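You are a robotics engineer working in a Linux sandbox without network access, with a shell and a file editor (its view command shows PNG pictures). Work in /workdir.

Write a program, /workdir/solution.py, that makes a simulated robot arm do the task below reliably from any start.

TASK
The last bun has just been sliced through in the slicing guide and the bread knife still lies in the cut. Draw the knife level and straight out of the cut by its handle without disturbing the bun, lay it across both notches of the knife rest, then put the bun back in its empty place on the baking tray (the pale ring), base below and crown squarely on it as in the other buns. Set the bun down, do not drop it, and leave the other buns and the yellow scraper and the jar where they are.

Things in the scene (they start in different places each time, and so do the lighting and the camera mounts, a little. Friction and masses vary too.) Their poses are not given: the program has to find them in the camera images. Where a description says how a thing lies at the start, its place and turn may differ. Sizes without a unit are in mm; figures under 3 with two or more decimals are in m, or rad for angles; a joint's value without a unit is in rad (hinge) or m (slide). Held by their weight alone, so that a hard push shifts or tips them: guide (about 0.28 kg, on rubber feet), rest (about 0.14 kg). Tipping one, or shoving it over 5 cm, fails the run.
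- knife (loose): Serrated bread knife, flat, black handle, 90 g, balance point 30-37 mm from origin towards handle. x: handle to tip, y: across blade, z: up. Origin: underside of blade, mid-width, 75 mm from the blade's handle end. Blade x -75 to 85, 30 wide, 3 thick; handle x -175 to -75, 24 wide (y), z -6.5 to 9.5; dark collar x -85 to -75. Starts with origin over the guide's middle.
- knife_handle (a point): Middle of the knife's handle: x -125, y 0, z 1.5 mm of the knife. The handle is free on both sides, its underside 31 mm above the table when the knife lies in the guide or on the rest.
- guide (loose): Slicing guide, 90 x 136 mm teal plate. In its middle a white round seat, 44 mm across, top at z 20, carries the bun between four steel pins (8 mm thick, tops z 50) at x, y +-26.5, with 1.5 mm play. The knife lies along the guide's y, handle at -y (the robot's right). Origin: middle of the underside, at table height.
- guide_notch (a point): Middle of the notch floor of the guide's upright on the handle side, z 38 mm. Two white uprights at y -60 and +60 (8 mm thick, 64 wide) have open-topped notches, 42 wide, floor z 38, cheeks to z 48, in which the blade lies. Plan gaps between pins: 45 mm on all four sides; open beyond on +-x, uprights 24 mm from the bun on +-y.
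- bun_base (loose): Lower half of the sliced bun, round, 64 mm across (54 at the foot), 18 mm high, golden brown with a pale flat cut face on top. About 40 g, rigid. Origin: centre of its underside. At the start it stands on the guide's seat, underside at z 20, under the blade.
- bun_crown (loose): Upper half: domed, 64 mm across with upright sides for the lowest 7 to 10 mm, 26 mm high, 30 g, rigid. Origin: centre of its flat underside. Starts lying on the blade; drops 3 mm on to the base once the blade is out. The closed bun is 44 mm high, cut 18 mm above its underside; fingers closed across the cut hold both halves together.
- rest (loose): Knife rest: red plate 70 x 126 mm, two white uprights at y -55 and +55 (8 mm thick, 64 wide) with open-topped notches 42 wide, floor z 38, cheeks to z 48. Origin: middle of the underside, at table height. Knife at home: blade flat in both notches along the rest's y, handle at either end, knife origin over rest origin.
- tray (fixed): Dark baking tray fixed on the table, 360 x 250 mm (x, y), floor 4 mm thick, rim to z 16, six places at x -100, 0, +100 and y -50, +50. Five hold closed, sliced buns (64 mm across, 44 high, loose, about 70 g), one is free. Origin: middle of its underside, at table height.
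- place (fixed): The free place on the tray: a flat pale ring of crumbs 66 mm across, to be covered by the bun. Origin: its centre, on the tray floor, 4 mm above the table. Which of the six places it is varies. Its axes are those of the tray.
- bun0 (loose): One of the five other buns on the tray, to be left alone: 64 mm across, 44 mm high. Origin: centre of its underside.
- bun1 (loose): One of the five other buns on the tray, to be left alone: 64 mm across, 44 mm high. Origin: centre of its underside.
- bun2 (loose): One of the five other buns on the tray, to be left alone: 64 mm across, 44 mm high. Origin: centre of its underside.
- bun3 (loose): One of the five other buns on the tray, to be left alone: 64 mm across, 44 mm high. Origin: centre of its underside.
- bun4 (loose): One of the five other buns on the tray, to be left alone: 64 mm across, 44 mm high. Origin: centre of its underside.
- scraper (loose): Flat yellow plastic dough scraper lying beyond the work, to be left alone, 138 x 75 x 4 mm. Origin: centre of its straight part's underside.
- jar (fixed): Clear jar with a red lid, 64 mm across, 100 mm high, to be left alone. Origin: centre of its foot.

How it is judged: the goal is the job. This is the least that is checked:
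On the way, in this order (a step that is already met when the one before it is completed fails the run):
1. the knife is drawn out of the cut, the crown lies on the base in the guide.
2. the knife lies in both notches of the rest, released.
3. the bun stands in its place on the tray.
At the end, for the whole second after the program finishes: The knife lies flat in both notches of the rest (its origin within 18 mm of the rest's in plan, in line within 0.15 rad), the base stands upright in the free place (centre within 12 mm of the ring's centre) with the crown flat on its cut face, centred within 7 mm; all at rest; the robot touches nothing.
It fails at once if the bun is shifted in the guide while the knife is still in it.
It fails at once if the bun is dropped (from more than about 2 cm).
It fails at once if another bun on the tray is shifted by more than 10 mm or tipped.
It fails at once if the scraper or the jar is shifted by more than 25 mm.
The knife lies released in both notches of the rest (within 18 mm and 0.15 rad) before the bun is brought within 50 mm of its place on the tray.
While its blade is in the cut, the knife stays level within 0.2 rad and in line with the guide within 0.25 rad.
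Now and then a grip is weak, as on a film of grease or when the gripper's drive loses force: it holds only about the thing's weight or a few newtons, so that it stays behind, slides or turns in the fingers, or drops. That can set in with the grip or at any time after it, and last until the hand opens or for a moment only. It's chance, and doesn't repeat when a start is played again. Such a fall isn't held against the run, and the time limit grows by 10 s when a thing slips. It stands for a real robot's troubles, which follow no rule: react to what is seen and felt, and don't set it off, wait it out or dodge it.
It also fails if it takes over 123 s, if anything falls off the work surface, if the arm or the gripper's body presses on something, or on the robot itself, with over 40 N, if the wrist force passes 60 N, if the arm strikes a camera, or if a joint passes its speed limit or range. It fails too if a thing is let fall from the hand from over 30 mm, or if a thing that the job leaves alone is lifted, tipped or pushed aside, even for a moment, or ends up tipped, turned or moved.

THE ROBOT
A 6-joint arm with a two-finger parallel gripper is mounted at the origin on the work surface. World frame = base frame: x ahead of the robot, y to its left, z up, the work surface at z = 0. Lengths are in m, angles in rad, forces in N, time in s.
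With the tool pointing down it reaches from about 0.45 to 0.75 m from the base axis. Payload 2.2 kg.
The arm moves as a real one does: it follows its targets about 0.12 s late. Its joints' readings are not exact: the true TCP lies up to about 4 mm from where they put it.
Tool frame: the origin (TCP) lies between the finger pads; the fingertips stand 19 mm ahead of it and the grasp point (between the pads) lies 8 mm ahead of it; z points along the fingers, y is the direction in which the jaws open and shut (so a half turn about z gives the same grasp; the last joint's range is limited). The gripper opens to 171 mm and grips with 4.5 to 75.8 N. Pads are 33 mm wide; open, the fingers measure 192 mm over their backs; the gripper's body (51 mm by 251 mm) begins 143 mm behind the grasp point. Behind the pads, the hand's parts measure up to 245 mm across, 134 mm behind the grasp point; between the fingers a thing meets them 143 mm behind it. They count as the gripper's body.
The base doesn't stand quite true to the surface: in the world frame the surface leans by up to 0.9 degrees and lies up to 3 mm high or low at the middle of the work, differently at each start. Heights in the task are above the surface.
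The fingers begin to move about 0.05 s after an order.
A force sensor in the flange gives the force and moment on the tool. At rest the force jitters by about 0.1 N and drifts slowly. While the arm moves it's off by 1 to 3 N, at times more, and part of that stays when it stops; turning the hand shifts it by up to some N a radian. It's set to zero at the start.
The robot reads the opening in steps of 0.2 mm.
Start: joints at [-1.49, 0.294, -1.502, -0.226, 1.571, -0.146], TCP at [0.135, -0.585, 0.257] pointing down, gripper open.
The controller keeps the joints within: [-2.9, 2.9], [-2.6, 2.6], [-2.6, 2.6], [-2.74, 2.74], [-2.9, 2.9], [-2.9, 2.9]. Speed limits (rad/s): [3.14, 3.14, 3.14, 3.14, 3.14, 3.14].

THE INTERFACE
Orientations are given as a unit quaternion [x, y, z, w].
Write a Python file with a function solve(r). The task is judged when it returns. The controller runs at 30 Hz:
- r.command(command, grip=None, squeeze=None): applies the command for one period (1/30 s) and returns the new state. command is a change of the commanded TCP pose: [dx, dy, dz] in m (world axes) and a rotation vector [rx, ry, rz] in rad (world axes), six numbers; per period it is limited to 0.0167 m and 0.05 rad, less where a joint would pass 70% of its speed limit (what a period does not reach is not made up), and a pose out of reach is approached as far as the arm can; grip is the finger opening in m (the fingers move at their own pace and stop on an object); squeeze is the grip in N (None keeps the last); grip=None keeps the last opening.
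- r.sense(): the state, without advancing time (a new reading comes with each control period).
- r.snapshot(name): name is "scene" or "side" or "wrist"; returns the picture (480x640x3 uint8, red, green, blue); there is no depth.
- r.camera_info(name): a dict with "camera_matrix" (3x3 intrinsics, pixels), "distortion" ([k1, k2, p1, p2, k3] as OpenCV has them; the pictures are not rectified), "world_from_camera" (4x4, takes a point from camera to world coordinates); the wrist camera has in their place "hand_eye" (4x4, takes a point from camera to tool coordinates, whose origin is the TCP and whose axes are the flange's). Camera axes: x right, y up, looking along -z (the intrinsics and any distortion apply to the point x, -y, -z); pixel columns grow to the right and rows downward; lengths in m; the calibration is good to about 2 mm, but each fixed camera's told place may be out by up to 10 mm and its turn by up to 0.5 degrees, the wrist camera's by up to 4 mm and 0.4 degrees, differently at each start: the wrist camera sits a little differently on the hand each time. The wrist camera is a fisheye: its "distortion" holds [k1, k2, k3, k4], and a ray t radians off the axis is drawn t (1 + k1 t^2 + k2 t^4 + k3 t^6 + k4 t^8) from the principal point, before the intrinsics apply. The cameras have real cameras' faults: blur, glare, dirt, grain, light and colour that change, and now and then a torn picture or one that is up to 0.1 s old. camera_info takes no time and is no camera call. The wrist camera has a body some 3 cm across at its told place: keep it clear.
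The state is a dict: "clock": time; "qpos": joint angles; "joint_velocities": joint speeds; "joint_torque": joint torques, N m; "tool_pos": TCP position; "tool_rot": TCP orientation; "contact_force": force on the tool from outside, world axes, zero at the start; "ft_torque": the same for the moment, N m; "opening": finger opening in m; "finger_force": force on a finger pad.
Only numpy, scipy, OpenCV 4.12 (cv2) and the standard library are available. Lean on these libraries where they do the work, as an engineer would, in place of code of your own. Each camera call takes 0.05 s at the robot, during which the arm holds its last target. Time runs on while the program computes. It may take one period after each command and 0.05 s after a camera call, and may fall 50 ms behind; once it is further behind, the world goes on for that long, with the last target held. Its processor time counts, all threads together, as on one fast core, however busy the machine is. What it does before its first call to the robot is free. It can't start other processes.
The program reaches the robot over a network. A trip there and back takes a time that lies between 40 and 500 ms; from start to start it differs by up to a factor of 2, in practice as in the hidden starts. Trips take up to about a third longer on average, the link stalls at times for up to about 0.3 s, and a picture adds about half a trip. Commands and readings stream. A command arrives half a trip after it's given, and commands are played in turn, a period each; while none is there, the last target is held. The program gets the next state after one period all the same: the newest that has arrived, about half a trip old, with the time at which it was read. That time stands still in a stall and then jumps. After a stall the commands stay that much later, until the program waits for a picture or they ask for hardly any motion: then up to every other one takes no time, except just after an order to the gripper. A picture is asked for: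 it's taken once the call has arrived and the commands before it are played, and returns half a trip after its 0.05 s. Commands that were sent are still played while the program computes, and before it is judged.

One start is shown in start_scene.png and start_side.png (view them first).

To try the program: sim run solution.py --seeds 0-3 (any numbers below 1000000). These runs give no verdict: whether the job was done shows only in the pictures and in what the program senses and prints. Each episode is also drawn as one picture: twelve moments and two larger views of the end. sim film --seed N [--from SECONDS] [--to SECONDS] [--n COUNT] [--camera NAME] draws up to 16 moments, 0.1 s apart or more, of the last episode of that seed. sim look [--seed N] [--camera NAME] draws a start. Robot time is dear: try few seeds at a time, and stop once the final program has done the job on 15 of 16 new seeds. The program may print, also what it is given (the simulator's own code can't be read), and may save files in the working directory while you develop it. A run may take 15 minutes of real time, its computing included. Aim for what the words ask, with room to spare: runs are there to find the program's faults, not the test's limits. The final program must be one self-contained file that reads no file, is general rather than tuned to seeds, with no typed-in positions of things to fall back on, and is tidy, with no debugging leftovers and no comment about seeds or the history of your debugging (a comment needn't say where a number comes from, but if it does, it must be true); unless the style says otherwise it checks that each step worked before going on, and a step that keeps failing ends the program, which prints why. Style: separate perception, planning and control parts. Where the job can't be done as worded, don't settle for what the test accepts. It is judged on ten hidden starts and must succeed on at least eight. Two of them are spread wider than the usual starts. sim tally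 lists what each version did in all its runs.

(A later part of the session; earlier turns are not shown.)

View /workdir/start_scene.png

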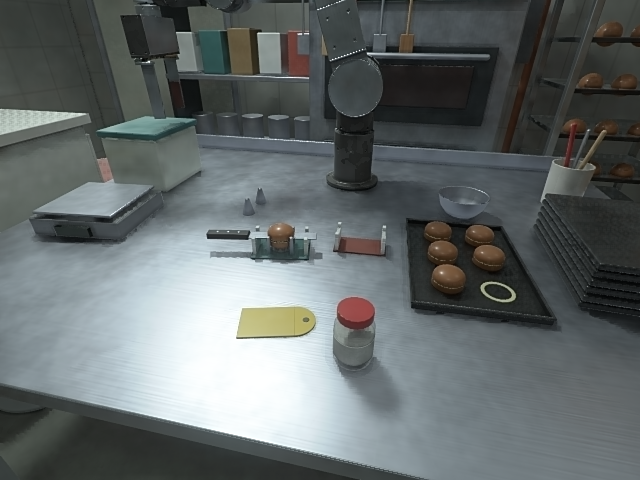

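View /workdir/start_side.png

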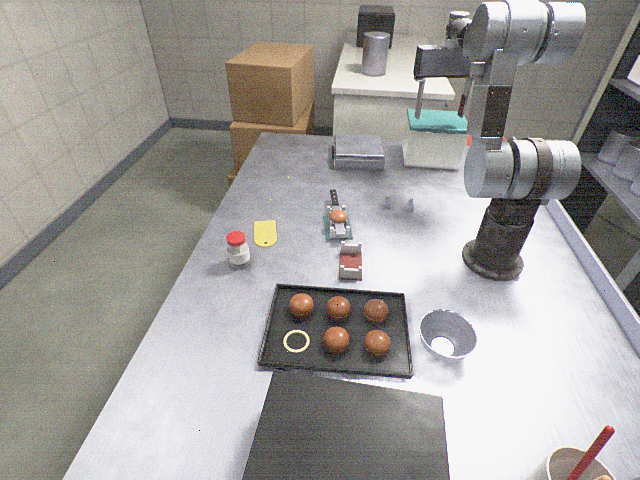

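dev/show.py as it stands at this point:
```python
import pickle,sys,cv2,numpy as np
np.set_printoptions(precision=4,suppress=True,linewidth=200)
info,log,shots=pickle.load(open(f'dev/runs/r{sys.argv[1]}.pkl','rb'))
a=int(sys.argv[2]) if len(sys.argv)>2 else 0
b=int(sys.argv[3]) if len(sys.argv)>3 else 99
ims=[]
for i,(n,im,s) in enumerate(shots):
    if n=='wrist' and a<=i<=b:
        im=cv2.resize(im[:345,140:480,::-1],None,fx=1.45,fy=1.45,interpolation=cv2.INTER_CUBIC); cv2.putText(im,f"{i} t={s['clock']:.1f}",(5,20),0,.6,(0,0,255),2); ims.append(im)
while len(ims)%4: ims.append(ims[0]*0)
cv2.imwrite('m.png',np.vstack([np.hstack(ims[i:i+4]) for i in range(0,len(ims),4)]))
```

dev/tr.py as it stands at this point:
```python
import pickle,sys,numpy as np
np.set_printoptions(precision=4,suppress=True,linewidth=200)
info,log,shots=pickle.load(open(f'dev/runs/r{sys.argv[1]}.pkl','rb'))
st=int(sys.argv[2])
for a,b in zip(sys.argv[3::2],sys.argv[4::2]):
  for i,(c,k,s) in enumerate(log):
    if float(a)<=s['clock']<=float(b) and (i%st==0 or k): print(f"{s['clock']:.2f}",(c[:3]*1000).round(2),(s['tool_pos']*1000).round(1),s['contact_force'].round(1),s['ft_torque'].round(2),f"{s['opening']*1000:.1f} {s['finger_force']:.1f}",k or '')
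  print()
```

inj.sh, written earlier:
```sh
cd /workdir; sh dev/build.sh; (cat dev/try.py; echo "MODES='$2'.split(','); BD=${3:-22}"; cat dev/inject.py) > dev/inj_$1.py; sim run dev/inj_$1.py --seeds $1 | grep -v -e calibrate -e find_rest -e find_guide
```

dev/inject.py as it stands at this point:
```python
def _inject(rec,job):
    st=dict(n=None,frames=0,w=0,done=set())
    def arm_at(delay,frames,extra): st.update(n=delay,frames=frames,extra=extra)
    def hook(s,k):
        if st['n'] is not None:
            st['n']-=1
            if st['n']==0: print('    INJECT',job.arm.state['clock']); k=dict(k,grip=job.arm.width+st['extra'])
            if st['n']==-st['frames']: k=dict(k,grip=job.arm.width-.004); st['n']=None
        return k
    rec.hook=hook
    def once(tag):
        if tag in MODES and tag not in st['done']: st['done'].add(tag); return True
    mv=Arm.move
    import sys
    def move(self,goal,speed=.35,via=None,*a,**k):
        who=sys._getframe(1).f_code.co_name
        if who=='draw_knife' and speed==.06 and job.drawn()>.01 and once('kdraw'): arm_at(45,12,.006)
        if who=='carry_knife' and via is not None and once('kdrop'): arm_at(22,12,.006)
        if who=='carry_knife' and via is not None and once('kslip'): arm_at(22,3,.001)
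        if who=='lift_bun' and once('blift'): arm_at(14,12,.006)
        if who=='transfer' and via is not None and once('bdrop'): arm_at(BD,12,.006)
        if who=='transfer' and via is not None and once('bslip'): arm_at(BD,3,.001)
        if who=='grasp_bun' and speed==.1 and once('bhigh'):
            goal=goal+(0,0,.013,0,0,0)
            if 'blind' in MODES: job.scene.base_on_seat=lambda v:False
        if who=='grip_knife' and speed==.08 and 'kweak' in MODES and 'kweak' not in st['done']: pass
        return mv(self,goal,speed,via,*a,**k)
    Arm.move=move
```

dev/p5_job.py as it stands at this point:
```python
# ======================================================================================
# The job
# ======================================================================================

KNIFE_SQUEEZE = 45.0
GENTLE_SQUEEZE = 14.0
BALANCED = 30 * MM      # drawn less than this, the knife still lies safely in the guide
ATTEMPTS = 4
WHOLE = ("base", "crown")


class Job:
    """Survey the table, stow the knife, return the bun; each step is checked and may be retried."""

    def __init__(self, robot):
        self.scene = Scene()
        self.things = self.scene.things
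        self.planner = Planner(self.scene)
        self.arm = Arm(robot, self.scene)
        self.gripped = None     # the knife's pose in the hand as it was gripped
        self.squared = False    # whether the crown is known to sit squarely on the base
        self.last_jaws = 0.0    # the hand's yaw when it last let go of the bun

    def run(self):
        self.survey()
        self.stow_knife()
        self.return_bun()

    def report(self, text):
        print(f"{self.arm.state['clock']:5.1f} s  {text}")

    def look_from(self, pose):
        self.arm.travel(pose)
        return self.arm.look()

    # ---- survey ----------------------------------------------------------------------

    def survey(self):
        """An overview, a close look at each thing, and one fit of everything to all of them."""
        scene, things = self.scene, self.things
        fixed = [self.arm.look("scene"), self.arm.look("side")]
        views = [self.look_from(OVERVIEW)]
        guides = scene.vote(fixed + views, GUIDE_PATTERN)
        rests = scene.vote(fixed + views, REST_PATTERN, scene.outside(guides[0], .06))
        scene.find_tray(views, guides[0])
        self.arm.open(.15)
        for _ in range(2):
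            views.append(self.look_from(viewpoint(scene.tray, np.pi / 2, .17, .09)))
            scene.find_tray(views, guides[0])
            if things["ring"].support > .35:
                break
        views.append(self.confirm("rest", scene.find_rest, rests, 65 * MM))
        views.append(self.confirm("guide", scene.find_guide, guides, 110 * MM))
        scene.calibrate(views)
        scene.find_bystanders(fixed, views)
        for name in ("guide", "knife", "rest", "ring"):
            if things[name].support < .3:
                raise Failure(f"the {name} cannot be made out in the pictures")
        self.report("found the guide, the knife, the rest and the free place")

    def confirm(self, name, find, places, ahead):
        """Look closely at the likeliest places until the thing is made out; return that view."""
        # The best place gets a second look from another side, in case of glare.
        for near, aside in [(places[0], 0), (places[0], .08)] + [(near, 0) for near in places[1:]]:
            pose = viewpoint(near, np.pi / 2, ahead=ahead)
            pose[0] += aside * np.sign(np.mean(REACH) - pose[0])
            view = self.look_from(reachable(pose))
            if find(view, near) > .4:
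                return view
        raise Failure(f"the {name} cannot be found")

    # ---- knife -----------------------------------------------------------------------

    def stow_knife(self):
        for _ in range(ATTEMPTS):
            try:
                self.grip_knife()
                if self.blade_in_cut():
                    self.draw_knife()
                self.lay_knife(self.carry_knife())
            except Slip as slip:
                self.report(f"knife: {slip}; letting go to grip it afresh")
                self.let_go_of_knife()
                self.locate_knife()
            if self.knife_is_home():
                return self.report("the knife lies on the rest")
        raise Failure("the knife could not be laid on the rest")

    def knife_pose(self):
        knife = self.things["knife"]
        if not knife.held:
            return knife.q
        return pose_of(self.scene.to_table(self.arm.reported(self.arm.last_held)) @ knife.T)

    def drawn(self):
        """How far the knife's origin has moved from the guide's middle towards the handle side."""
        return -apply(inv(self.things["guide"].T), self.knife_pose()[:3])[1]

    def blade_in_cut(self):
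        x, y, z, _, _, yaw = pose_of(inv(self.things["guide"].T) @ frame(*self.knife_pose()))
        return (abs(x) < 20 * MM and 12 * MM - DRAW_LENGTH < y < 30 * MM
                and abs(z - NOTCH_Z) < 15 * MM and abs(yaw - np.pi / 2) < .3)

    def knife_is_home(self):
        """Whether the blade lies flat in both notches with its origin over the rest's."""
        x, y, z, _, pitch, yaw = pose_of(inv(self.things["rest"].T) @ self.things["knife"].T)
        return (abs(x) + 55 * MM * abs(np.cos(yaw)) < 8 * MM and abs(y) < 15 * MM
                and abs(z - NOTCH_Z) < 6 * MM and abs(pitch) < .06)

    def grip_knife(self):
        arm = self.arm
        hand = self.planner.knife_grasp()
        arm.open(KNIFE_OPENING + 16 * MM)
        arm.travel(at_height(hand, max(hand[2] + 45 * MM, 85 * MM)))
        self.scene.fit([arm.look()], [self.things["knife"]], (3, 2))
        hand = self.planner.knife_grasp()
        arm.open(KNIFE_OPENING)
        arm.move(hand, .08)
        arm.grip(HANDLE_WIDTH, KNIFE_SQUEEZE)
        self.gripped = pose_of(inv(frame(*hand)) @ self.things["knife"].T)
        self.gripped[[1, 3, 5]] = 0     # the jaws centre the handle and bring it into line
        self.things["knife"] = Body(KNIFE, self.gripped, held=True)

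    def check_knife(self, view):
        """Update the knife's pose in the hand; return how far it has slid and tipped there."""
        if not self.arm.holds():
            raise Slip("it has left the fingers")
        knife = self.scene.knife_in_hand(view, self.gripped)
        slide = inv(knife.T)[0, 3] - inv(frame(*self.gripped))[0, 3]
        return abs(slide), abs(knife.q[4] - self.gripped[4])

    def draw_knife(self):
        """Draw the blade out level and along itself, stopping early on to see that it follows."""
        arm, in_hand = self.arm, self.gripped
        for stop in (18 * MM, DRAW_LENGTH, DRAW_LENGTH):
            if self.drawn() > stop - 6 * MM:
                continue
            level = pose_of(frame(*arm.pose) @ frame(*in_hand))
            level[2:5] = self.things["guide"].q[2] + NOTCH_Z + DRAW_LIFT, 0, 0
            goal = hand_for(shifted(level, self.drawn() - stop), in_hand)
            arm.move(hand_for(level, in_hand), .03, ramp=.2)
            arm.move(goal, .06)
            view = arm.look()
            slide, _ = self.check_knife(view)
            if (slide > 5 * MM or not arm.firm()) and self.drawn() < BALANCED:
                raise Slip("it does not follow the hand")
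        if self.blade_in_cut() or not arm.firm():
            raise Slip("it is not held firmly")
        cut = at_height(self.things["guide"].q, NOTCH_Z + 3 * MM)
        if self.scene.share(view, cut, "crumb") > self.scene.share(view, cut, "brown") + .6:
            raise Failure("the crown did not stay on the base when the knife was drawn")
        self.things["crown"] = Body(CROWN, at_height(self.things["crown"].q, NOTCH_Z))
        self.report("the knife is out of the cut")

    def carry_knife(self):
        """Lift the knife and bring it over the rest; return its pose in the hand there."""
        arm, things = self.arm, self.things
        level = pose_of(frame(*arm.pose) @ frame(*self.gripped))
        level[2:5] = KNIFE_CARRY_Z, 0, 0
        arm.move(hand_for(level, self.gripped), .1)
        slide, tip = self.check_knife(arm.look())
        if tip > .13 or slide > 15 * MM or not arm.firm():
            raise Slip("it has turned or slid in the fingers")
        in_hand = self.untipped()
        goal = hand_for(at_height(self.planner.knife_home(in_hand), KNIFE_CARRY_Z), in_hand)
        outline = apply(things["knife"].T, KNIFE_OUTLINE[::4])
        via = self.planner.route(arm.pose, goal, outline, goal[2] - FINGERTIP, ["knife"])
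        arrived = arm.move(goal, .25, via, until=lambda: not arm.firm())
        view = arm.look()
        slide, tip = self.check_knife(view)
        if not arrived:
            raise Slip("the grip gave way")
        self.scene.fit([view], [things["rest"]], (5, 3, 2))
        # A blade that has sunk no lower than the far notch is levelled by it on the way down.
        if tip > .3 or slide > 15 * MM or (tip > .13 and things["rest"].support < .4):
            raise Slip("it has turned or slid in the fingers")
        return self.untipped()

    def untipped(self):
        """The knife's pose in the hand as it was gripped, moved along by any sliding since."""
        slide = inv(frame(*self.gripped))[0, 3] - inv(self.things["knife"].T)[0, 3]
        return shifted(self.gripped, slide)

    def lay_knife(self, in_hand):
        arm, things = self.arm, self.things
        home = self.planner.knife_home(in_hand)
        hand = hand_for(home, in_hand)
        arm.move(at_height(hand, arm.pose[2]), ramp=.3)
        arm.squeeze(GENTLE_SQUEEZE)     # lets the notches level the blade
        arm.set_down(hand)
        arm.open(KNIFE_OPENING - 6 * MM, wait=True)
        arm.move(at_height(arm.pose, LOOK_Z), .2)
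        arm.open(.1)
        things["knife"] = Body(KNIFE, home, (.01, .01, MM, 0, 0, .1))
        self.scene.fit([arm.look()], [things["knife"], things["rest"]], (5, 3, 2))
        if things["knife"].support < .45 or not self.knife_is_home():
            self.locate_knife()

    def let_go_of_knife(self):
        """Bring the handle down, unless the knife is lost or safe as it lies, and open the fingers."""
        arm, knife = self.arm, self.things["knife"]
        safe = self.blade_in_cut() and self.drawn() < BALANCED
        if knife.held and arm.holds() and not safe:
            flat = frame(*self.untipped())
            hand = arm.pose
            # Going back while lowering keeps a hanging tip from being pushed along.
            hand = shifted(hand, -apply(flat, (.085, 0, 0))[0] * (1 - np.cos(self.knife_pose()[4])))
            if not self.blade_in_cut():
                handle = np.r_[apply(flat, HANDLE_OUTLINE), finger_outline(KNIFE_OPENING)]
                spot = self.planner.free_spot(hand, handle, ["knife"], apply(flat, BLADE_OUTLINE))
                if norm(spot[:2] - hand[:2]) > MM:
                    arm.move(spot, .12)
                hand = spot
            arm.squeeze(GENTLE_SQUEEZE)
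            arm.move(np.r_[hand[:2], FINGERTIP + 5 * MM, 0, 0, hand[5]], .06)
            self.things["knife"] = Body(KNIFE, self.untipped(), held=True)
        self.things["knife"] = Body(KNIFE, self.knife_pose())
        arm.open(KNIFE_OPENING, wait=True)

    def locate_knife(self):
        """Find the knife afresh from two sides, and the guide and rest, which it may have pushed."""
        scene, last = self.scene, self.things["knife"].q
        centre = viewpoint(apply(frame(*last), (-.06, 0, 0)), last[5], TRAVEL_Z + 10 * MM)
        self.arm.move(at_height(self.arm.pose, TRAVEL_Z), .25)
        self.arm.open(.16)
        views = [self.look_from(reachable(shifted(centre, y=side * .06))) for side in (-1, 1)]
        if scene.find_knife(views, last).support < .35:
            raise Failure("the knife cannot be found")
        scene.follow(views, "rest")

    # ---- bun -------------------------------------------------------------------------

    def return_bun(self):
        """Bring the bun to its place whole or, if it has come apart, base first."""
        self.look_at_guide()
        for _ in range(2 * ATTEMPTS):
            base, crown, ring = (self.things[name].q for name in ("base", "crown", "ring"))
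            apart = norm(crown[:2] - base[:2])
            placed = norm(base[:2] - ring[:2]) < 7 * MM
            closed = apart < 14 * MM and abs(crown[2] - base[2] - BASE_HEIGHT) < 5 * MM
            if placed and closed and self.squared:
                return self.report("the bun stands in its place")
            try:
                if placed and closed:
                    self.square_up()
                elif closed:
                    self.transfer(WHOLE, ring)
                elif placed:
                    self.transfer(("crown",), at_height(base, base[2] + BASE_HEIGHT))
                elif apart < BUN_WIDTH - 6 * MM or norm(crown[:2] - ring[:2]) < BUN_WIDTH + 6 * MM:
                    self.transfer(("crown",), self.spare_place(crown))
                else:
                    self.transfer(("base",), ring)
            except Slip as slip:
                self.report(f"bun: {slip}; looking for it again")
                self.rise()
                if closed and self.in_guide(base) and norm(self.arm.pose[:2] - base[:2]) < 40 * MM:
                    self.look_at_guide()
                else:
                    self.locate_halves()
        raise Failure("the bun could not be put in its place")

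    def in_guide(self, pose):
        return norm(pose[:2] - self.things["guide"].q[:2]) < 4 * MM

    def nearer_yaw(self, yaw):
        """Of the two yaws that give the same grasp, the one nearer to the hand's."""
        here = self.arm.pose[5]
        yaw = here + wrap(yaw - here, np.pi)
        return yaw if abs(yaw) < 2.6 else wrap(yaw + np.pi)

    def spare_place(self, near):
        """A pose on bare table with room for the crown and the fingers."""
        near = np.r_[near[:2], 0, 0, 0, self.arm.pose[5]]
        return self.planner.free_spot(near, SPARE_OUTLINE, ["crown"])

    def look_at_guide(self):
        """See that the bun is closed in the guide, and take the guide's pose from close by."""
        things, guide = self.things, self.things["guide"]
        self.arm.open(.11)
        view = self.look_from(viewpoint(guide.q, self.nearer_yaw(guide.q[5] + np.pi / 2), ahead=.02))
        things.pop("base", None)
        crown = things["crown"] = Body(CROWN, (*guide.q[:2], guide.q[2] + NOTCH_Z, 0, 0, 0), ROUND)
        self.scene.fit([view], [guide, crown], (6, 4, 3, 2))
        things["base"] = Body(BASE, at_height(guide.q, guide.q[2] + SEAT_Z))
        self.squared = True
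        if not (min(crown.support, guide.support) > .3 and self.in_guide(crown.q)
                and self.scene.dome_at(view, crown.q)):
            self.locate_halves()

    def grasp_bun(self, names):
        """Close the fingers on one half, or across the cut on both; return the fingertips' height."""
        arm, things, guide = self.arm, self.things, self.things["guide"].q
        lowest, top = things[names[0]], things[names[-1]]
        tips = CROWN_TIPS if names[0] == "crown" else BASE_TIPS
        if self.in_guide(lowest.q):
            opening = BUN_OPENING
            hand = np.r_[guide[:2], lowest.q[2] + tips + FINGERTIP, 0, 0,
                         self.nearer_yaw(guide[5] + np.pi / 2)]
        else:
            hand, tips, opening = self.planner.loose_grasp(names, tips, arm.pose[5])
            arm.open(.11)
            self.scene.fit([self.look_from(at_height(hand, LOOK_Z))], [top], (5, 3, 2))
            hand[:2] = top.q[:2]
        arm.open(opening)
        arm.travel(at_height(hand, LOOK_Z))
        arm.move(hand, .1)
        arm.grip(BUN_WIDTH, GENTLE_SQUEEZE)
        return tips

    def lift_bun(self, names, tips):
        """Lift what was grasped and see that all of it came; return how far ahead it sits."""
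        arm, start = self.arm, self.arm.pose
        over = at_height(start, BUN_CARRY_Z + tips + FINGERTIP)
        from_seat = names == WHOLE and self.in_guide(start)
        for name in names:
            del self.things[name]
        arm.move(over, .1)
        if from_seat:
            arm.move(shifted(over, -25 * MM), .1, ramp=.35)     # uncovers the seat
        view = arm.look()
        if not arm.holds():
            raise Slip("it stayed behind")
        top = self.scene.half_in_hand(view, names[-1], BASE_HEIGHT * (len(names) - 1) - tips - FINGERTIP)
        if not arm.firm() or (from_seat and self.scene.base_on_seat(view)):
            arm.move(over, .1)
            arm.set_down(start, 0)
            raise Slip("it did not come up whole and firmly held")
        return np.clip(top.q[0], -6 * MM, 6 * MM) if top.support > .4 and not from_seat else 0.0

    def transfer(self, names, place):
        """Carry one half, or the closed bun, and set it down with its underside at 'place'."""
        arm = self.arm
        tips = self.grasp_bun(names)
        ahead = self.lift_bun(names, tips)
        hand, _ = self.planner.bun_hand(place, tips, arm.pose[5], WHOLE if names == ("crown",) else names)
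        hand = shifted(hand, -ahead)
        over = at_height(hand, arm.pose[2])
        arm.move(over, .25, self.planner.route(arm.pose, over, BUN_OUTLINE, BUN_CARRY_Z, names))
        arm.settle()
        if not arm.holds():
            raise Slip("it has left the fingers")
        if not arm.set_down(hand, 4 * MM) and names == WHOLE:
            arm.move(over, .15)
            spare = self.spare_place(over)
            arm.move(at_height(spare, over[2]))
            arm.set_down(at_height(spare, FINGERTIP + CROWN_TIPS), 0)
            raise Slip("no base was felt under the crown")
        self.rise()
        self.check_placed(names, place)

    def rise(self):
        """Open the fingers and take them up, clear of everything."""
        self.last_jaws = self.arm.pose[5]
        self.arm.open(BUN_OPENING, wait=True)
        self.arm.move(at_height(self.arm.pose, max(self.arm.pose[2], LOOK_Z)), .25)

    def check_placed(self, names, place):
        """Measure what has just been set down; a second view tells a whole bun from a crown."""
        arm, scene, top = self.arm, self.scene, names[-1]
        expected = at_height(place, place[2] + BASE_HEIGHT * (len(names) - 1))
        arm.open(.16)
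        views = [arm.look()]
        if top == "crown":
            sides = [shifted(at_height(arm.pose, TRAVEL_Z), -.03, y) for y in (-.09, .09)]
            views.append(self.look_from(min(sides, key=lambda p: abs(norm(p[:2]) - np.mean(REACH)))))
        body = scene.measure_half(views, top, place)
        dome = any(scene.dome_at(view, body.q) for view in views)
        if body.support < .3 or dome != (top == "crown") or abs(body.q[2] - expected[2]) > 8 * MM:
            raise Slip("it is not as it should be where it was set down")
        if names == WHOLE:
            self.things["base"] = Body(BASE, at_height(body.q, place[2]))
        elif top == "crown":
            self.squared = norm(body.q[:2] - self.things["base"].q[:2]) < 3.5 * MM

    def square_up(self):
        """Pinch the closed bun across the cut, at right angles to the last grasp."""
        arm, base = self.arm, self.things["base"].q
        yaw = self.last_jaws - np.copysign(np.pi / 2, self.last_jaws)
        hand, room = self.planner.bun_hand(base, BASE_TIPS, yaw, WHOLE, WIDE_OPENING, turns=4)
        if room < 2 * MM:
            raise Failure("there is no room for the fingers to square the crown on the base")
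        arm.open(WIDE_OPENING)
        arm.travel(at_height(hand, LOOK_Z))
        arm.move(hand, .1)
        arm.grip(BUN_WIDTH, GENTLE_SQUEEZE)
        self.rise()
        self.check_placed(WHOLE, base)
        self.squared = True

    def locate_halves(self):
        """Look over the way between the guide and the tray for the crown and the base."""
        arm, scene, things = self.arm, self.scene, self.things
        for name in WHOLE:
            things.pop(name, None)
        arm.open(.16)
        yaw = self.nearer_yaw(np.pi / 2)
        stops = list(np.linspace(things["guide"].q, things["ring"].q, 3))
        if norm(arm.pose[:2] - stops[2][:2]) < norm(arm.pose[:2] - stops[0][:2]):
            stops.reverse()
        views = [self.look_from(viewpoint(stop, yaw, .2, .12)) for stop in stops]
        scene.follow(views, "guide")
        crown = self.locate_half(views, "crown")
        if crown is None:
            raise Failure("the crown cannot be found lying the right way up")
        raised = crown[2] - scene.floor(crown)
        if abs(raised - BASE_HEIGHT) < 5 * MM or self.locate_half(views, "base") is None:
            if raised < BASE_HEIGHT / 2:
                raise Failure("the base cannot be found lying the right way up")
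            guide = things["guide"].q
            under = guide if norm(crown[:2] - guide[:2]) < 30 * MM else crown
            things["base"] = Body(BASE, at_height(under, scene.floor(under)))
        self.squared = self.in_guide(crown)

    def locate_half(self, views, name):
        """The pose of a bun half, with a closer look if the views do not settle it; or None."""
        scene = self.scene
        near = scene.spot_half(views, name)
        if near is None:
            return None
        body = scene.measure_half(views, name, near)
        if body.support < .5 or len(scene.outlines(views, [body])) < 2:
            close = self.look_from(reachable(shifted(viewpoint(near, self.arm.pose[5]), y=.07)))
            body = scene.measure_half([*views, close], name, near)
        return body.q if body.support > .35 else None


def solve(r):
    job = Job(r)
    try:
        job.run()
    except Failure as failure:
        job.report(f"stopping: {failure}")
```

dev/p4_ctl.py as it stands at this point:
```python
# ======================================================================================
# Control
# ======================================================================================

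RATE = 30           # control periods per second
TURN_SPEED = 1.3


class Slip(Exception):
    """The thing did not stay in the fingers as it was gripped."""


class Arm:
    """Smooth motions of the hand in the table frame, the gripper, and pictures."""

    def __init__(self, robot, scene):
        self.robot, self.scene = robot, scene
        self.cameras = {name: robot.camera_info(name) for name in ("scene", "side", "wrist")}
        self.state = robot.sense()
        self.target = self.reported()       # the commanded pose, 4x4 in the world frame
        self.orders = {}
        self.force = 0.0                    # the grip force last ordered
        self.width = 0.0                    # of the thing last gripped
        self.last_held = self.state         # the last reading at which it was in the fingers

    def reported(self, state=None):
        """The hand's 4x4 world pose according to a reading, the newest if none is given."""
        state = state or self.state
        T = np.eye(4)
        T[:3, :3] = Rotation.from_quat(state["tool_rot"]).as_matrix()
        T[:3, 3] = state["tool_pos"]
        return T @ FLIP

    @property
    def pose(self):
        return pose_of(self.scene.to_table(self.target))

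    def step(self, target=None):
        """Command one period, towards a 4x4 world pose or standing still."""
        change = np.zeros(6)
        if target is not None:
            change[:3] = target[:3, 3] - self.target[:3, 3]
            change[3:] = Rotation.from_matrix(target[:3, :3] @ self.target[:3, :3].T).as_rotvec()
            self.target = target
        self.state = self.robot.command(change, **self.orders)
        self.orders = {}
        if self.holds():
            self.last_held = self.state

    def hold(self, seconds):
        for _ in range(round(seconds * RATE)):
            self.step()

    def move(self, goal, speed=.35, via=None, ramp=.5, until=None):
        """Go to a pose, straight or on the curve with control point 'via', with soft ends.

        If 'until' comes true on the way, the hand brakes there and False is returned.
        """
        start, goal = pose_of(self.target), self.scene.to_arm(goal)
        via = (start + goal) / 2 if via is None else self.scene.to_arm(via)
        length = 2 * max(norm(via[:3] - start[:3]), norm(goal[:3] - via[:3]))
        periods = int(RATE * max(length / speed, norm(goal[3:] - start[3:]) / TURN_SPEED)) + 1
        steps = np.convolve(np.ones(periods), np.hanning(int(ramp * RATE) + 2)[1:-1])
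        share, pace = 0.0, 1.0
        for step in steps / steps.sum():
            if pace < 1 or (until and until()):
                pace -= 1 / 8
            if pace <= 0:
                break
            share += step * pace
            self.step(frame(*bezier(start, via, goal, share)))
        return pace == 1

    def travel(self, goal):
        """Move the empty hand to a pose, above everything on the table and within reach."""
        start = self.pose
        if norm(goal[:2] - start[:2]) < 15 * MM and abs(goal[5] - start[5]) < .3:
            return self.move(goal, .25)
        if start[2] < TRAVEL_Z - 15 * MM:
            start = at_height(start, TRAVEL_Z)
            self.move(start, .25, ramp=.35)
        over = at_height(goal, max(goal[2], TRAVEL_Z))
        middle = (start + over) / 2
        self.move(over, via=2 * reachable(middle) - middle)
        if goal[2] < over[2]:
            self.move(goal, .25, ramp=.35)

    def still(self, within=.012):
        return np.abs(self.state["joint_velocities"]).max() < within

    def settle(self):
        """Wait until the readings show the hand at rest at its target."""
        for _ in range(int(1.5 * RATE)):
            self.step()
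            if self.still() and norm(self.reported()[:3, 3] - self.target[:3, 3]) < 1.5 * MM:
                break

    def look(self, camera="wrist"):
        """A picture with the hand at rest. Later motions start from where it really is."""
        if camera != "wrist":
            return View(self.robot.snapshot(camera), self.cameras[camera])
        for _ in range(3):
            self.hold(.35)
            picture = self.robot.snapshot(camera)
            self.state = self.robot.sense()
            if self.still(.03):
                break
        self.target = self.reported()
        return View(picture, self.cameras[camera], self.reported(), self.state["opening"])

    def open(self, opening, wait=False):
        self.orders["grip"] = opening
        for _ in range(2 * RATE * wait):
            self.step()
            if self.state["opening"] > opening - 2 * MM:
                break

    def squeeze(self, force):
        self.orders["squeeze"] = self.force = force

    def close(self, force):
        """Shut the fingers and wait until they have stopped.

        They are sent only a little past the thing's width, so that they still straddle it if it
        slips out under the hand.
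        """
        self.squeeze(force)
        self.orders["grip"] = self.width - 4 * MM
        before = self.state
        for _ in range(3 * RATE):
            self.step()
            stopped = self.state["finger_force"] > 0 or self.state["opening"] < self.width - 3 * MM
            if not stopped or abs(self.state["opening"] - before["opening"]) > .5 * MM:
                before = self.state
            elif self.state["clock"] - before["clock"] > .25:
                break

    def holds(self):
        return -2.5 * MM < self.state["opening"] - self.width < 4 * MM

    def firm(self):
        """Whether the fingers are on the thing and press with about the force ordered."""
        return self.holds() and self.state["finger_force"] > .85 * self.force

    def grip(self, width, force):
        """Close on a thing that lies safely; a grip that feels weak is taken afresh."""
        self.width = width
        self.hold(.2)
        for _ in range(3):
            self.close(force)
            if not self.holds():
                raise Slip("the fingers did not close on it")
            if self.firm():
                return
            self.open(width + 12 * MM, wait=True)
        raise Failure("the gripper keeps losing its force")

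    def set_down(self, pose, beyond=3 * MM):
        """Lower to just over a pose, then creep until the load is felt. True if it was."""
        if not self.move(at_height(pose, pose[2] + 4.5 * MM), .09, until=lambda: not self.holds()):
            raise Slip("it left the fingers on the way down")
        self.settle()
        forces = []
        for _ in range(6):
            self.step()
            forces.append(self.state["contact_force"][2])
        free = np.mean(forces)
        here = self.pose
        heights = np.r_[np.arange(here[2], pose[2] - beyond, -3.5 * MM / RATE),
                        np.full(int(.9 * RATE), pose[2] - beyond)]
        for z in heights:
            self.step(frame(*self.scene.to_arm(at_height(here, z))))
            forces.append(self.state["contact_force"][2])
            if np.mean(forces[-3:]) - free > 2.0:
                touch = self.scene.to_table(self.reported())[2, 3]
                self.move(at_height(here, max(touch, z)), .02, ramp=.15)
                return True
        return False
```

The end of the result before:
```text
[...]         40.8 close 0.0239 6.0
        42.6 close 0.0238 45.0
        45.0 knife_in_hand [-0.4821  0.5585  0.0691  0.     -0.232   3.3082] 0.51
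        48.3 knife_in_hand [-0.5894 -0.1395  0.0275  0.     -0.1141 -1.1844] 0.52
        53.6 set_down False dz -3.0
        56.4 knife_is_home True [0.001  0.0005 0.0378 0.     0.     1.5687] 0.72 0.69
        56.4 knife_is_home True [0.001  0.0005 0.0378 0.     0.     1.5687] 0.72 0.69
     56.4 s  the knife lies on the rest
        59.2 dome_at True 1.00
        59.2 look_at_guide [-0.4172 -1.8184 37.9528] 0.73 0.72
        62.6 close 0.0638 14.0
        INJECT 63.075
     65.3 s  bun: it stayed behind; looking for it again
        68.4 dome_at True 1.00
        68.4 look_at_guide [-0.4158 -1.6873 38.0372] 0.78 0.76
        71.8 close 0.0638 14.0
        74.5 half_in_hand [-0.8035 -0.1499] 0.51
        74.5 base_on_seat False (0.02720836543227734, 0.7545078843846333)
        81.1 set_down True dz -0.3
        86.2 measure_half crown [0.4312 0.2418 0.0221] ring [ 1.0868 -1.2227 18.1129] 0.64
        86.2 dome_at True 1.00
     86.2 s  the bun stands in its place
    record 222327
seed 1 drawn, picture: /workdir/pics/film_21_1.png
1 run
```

```bash
cd /workdir; sed -i 's/        arm.set_down(hand)$/        arm.set_down(hand, 7 * MM)/' dev/p5_job.py; sed -i 's/def set_down(self, pose, beyond=3 \* MM)/def set_down(self, pose, beyond)/' dev/p4_ctl.py; python3 - <<'E'
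p='/workdir/dev/inject.py'; s=open(p).read()
s=s.replace('''    def hook(s,k):
''','''    cmd=rec.command
    def command(c,**k):
        if 'grip' in k: st['weak']=False
        if st.get('wn') is not None:
            st['wn']-=1
            if st['wn']==0: st['wn']=None; st['weak']=True; k=dict(k,grip=WG); print('    WEAK',job.arm.state['clock'])
        out=cmd(c,**k)
        if st.get('weak'): 
            st['f']=out['finger_force']; out=dict(out,finger_force=job.arm.force)
        return out
    rec.command=command
    def sense():
        out=rec.r.sense()
        if st.get('weak'): print('    true force',out['finger_force']); out=dict(out,finger_force=job.arm.force)
        return out
    rec.sense=sense
    def hook(s,k):
''').replace('''        if who=='grip_knife' and''','''        if who=='carry_knife' and via is None and once('wlift'): st['wn']=1
        if who=='carry_knife' and via is not None and once('wcarry'): st['wn']=BD
        if who=='set_down' and speed==.09 and job.arm.width>.05 and once('bdown'): arm_at(14,12,.006)
        if who=='grip_knife' and''')
open(p,'w').write('WG=.02392\n'+s)
E
sh dev/inj.sh 4 wlift,bdown
```

```text
seed 4: ran (72.13 s, 3.02 s of it while the program computed)
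  peaks (forces smoothed over 0.04 s; joint_speed as a share of its limit): {'wrist_N': 38.34, 'joint_speed': 0.46}
  printed:
          ring [0.448 0.279 0.   ] 0.93 rest [ 0.686 -0.04  -0.013] 0.69 knife [ 0.497 -0.104  1.57 ] 0.81 guide [ 0.497 -0.104 -0.002] 0.62
     12.6 s  found the guide, the knife, the rest and the free place
        16.9 close 0.0238 44.9
        18.8 knife_in_hand [-0.2231  0.1385 -0.0113  0.      0.0207  1.2419] 0.59
        22.6 knife_in_hand [ 0.0053  0.6828 -0.0278  0.      0.1298  5.0675] 0.44
     22.6 s  the knife is out of the cut
        WEAK 22.5667
        true force 2.894052565097809
        24.5 knife_in_hand [ -3.4542   0.2393 -24.784    0.     244.6346   2.8142] 0.60
     24.5 s  knife: it has turned or slid in the fingers; letting go to grip it afresh
        31.1 find_knife [ 0.4956 -0.2482  0.0286  0.     -0.1256  1.5772] 0.77
        31.1 knife_is_home False [-0.188  -0.2107  0.0286  0.     -0.1256  1.5906] 0.77 0.69
        36.3 close 0.0238 45.0
        38.4 knife_in_hand [-0.433   0.2425  0.0628  0.     -0.1857  1.7339] 0.61
        42.8 knife_in_hand [-0.399   0.1584  0.1154  0.     -0.3765  1.4016] 0.68
        47.5 set_down True dz -1.6
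        49.9 knife_is_home True [-0.0003  0.0008  0.0378  0.      0.      1.5776] 0.79 0.62
        49.9 knife_is_home True [-0.0003  0.0008  0.0378  0.      0.      1.5776] 0.79 0.62
     49.9 s  the knife lies on the rest
        52.2 dome_at True 1.00
        52.2 look_at_guide [-0.0112 -1.6827 38.0686] 0.66 0.58
        55.5 close 0.0640 2.9
        57.0 close 0.0638 14.0
        59.4 half_in_hand [-0.2586 -0.0846] 0.43
        59.4 base_on_seat False (0.042992566993276526, 0.7390978149236337)
        INJECT 62.5333
     63.2 s  bun: it left the fingers on the way down; looking for it again
        70.2 spot_half crown [0.4   0.248 0.    0.    0.    0.   ]
        70.2 measure_half crown [0.4008 0.2484 0.0042] ring [-46.844  -30.3856   0.1919] 0.74
        70.2 spot_half base [0.46  0.284 0.    0.    0.    0.   ]
        70.2 measure_half base [0.4594 0.2876 0.0122] ring [11.7871  8.7895  8.2027] 0.80
     70.2 s  stopping: the crown lies where the fingers cannot get at it
    record 223869
seed 4 drawn, picture: /workdir/pics/film_22_4.png
1 run
```

```bash
cd /workdir; python3 dev/show.py 223869 8 24;  python3 dev/tr.py 223869 2 62.3 65 | cut -c1-130;  python3 dev/tr.py 223869 6 24.5 29 | cut -c1-130
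```

View /workdir/m.png

```text
62.31 [-0.   -0.   -0.93] [447.9 279.   91.9] [ 8.8  4.9 -0.8] [ 0.19 -0.28  0.12] 63.8 14.0 
62.38 [-0.01 -0.   -1.64] [448.  279.   91.9] [ 9.   4.8 -0.5] [ 0.17 -0.29  0.11] 63.8 14.0 
62.43 [-0.01 -0.01 -2.3 ] [448.  279.   91.8] [ 8.8  4.9 -0.6] [ 0.17 -0.28  0.12] 63.8 14.0 
62.51 [-0.01 -0.01 -2.74] [448.  279.   91.8] [ 8.8  4.5 -0.2] [ 0.16 -0.29  0.12] 63.8 14.0 
62.57 [-0.01 -0.01 -2.9 ] [448.  279.   91.8] [ 8.9  4.7 -0.4] [ 0.17 -0.29  0.11] 63.8 14.0 {'grip': 0.07}
62.64 [-0.01 -0.01 -2.92] [448.  279.   91.7] [ 8.6  4.5 -0.2] [ 0.16 -0.29  0.11] 63.8 14.0 
62.71 [-0.01 -0.01 -2.92] [448.  279.   91.3] [ 8.5  4.7 -0.5] [ 0.15 -0.25  0.11] 63.8 14.0 
62.77 [-0.01 -0.01 -2.9 ] [448.6 279.2  90.7] [8.4 4.8 0.7] [ 0.15 -0.28  0.11] 63.8 14.0 
62.83 [-0.01 -0.01 -2.74] [449.5 279.6  89.1] [8.8 5.2 1.5] [ 0.18 -0.33  0.12] 63.8 14.0 
62.90 [-0.01 -0.01 -2.3 ] [449.2 279.5  85.1] [ 9.   4.5 -0.6] [ 0.15 -0.3   0.11] 63.8 14.0 
62.97 [-0.01 -0.   -1.64] [448.5 279.2  79.5] [ 9.   4.1 -0.8] [ 0.16 -0.29  0.11] 63.8 14.0 {'grip': 0.06}
63.04 [-0.   -0.   -0.93] [448.2 279.1  72.8] [9.3 4.6 0.7] [ 0.15 -0.3   0.12] 67.9 0.0 
63.11 [-0.   -0.   -0.32] [448.1 279.   66.7] [9.2 5.3 0.2] [ 0.22 -0.26  0.12] 69.4 0.0 
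63.17 [-0.   -0.   -0.04] [448.  279.   60.8] [8.9 4.  4.5] [-0.08  0.27  0.13] 69.9 3.0 
63.24 [0. 0. 0.] [451.2 281.   58.4] [ 9.6  6.8 12.8] [0.26 0.26 0.12] 69.9 4.6 {'grip': 0.08}
63.29 [0. 0. 0.] [449.7 279.5  52.4] [ 9.8  2.8 -1.1] [ 0.27 -0.81  0.12] 69.9 1.2 
63.37 [0. 0. 0.] [452.8 281.5  50.1] [ 3.3  1.8 33.3] [-0.61  1.78  0.18] 70.3 19.0 
63.44 [0. 0. 0.] [456.2 282.8  48.9] [ 5.2  2.3 40.4] [-0.25  1.44  0.15] 70.8 21.7 
63.51 [0. 0. 0.] [457.1 282.5  46.7] [12.4  4.7 28.1] [ 0.3  -1.07  0.11] 74.6 16.5 
63.58 [0. 0. 0.] [456.2 281.2  43.8] [14.   3.9 21.5] [ 0.06 -1.55  0.09] 78.8 14.2 
63.64 [0.   0.   0.19] [454.9 280.8  42.1] [13.2  4.2 16.7] [ 0.15 -1.35  0.1 ] 81.2 14.0 
63.69 [0.   0.   1.01] [454.4 280.7  41.6] [13.9  4.2 15.6] [ 0.21 -1.34  0.11] 82.1 14.0 
63.77 [0.01 0.01 2.59] [454.2 280.7  41.4] [13.5  4.2 15.3] [ 0.2  -1.19  0.11] 82.3 14.0 
63.84 [0.01 0.01 4.59] [454.2 280.7  41.4] [13.6  4.2 14.8] [ 0.21 -1.19  0.11] 82.3 14.0 
63.91 [0.02 0.02 6.44] [454.2 280.7  41.4] [13.4  4.3 15.3] [ 0.19 -1.17  0.11] 82.3 14.0 
63.96 [0.02 0.02 7.65] [454.2 280.7  41.4] [13.4  4.  15.3] [ 0.2  -1.17  0.11] 82.3 14.0 
64.04 [0.03 0.02 7.93] [454.2 280.7  41.4] [13.4  4.3 15.2] [ 0.19 -1.18  0.1 ] 82.3 14.0 
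64.10 [0.02 0.02 7.14] [454.2 280.7  41.4] [13.3  4.4 14.8] [ 0.22 -1.22  0.11] 82.3 14.0 
64.17 [0.02 0.01 5.57] [453.6 280.4  41.8] [13.7  4.2 14.9] [ 0.28 -1.27  0.1 ] 81.7 13.9 
64.22 [0.01 0.01 3.57] [452.3 280.1  42.9] [12.9  4.8  9.5] [ 0.36 -1.08  0.11] 80.7 7.9 
64.31 [0.01 0.   1.72] [445.8 277.9  45.2] [ 8.3  4.9 -3.8] [ 0.16 -0.18  0.13] 80.2 0.1 
64.37 [0.  0.  0.5] [444.  277.   52.4] [ 9.4  4.5 -4.6] [ 0.12 -0.22  0.12] 80.0 0.5 
64.43 [0.   0.   0.04] [445.1 277.6  66.9] [10.7  4.7 -1.6] [ 0.19 -0.32  0.11] 80.0 0.0 
64.47 [ 0.   -0.05  0.03] [446.1 278.   77.3] [ 9.5  5.2 -0.4] [ 0.21 -0.31  0.12] 80.0 0.0 {'grip': 0.16}
64.51 [ 0.   -0.23  0.13] [446.7 278.2  85.7] [10.6  5.3 -1.2] [ 0.18 -0.33  0.12] 80.0 0.0 
64.57 [ 0.   -1.24  0.71] [447.7 278.7 100.1] [9.8 5.  0.2] [ 0.2  -0.3   0.11] 80.0 0.0 
64.64 [ 0.01 -3.17  1.81] [448.7 279.1 116. ] [8.7 4.7 0.6] [ 0.19 -0.29  0.13] 80.0 0.0 
64.71 [ 0.01 -5.62  3.2 ] [449.2 279.4 126. ] [9.  5.3 1.9] [ 0.19 -0.29  0.12] 80.0 0.0 
64.78 [ 0.01 -7.88  4.49] [449.2 279.3 131.5] [9.8 5.4 1.6] [ 0.19 -0.32  0.13] 80.0 0.0 
64.83 [ 0.02 -9.37  5.34] [448.6 279.1 133.2] [9.6 4.7 0.8] [ 0.17 -0.33  0.12] 80.0 0.0 
64.91 [ 0.02 -9.71  5.53] [447.5 278.7 132.6] [10.4  4.3 -0.4] [ 0.15 -0.32  0.12] 82.1 0.0 
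64.97 [ 0.02 -8.75  4.99] [446.8 278.4 132. ] [ 9.4  5.  -1. ] [ 0.2  -0.3   0.12] 88.7 0.0 

24.71 [-0.   -0.   -0.01] [ 496.5 -344.    88.9] [ 8.2  5.2 -0.4] [ 0.15 -0.26  0.12] 23.9 2.9 {'squeeze': 14.0}
24.84 [-0.   -0.04 -0.42] [ 496.5 -344.    88.9] [ 8.8  5.  -0.7] [ 0.15 -0.27  0.12] 23.9 2.9 
25.04 [-0.01 -0.16 -1.73] [ 496.5 -344.    89. ] [ 8.5  5.  -0.4] [ 0.13 -0.27  0.11] 23.9 2.9 
25.24 [-0.01 -0.19 -1.98] [ 496.5 -344.    89.1] [ 8.5  4.9 -0.6] [ 0.13 -0.27  0.11] 23.9 2.9 
25.43 [-0.01 -0.19 -1.98] [ 498.  -345.2   87.4] [8.6 4.7 0.2] [ 0.16 -0.26  0.13] 23.9 2.9 
25.63 [-0.01 -0.19 -1.98] [ 496.8 -345.1   74.2] [ 9.5  5.1 -0.7] [ 0.21 -0.3   0.1 ] 23.9 2.9 
25.83 [-0.01 -0.16 -1.73] [ 496.6 -346.4   62.3] [10.   4.8 -0.1] [ 0.25 -0.31  0.12] 23.9 2.9 
26.04 [-0.   -0.04 -0.42] [ 496.6 -347.7   50.1] [9.9 5.1 0.3] [ 0.26 -0.29  0.12] 23.9 2.9 
26.20 [0. 0. 0.] [ 496.5 -348.6   40.8] [ 9.3  4.6 -0.6] [ 0.25 -0.3   0.12] 23.9 2.9 {'grip': 0.044}
26.23 [0. 0. 0.] [ 496.5 -348.8   38.8] [9.3 5.1 0.1] [ 0.24 -0.29  0.11] 23.9 2.9 
26.43 [0. 0. 0.] [ 496.  -349.3   29.4] [ 8.8  5.3 -0.4] [ 0.25 -0.27  0.11] 23.9 2.9 
26.63 [0. 0. 0.] [ 496.3 -349.8   28. ] [8.5 5.  0.2] [ 0.18 -0.27  0.12] 25.5 0.0 
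26.83 [0. 0. 0.] [ 496.5 -349.9   28.2] [ 8.3  5.4 -0.1] [ 0.19 -0.27  0.12] 42.9 0.0 
27.04 [0.01 0.01 2.63] [ 496.5 -349.9   28.1] [8.2 5.4 0.1] [ 0.19 -0.26  0.12] 43.9 0.0 
27.24 [0.03 0.02 7.77] [ 496.4 -349.8   28. ] [8.3 5.3 0.1] [ 0.19 -0.26  0.12] 43.9 0.0 
27.44 [0.02 0.02 7.26] [ 495.6 -349.2   27.9] [ 8.4  5.  -0.8] [ 0.17 -0.27  0.12] 43.9 0.0 
27.64 [0.01 0.   1.74] [ 495.  -348.6   49. ] [ 8.   4.  -1.2] [ 0.16 -0.3   0.11] 43.9 0.0 
27.81 [ 0.05 -0.02  0.01] [ 496.3 -349.7   89.2] [8.8 4.9 0.7] [ 0.15 -0.29  0.11] 43.9 0.0 {'grip': 0.16}
27.84 [ 0.23 -0.08  0.04] [ 496.6 -349.9   97.8] [8.9 3.7 1.1] [ 0.16 -0.3   0.12] 43.9 0.0 
28.04 [ 5.42 -1.86  0.89] [ 497.9 -351.1  138.3] [8.4 4.9 0.9] [ 0.19 -0.27  0.11] 43.9 0.0 
28.24 [ 4.35 -1.49  0.71] [ 496.2 -349.7  143.7] [ 9.1  4.5 -0.9] [ 0.18 -0.28  0.11] 46.0 0.0 
28.44 [ 0.05 -0.02  0.01] [ 502.4 -351.4  144.4] [ 8.1  5.6 -0.5] [ 0.21 -0.14  0.11] 69.3 0.0 
28.63 [0. 0. 0.] [ 534.2 -362.5  149.6] [9.5 5.7 0.7] [ 0.17 -0.34  0.12] 93.5 0.0
```

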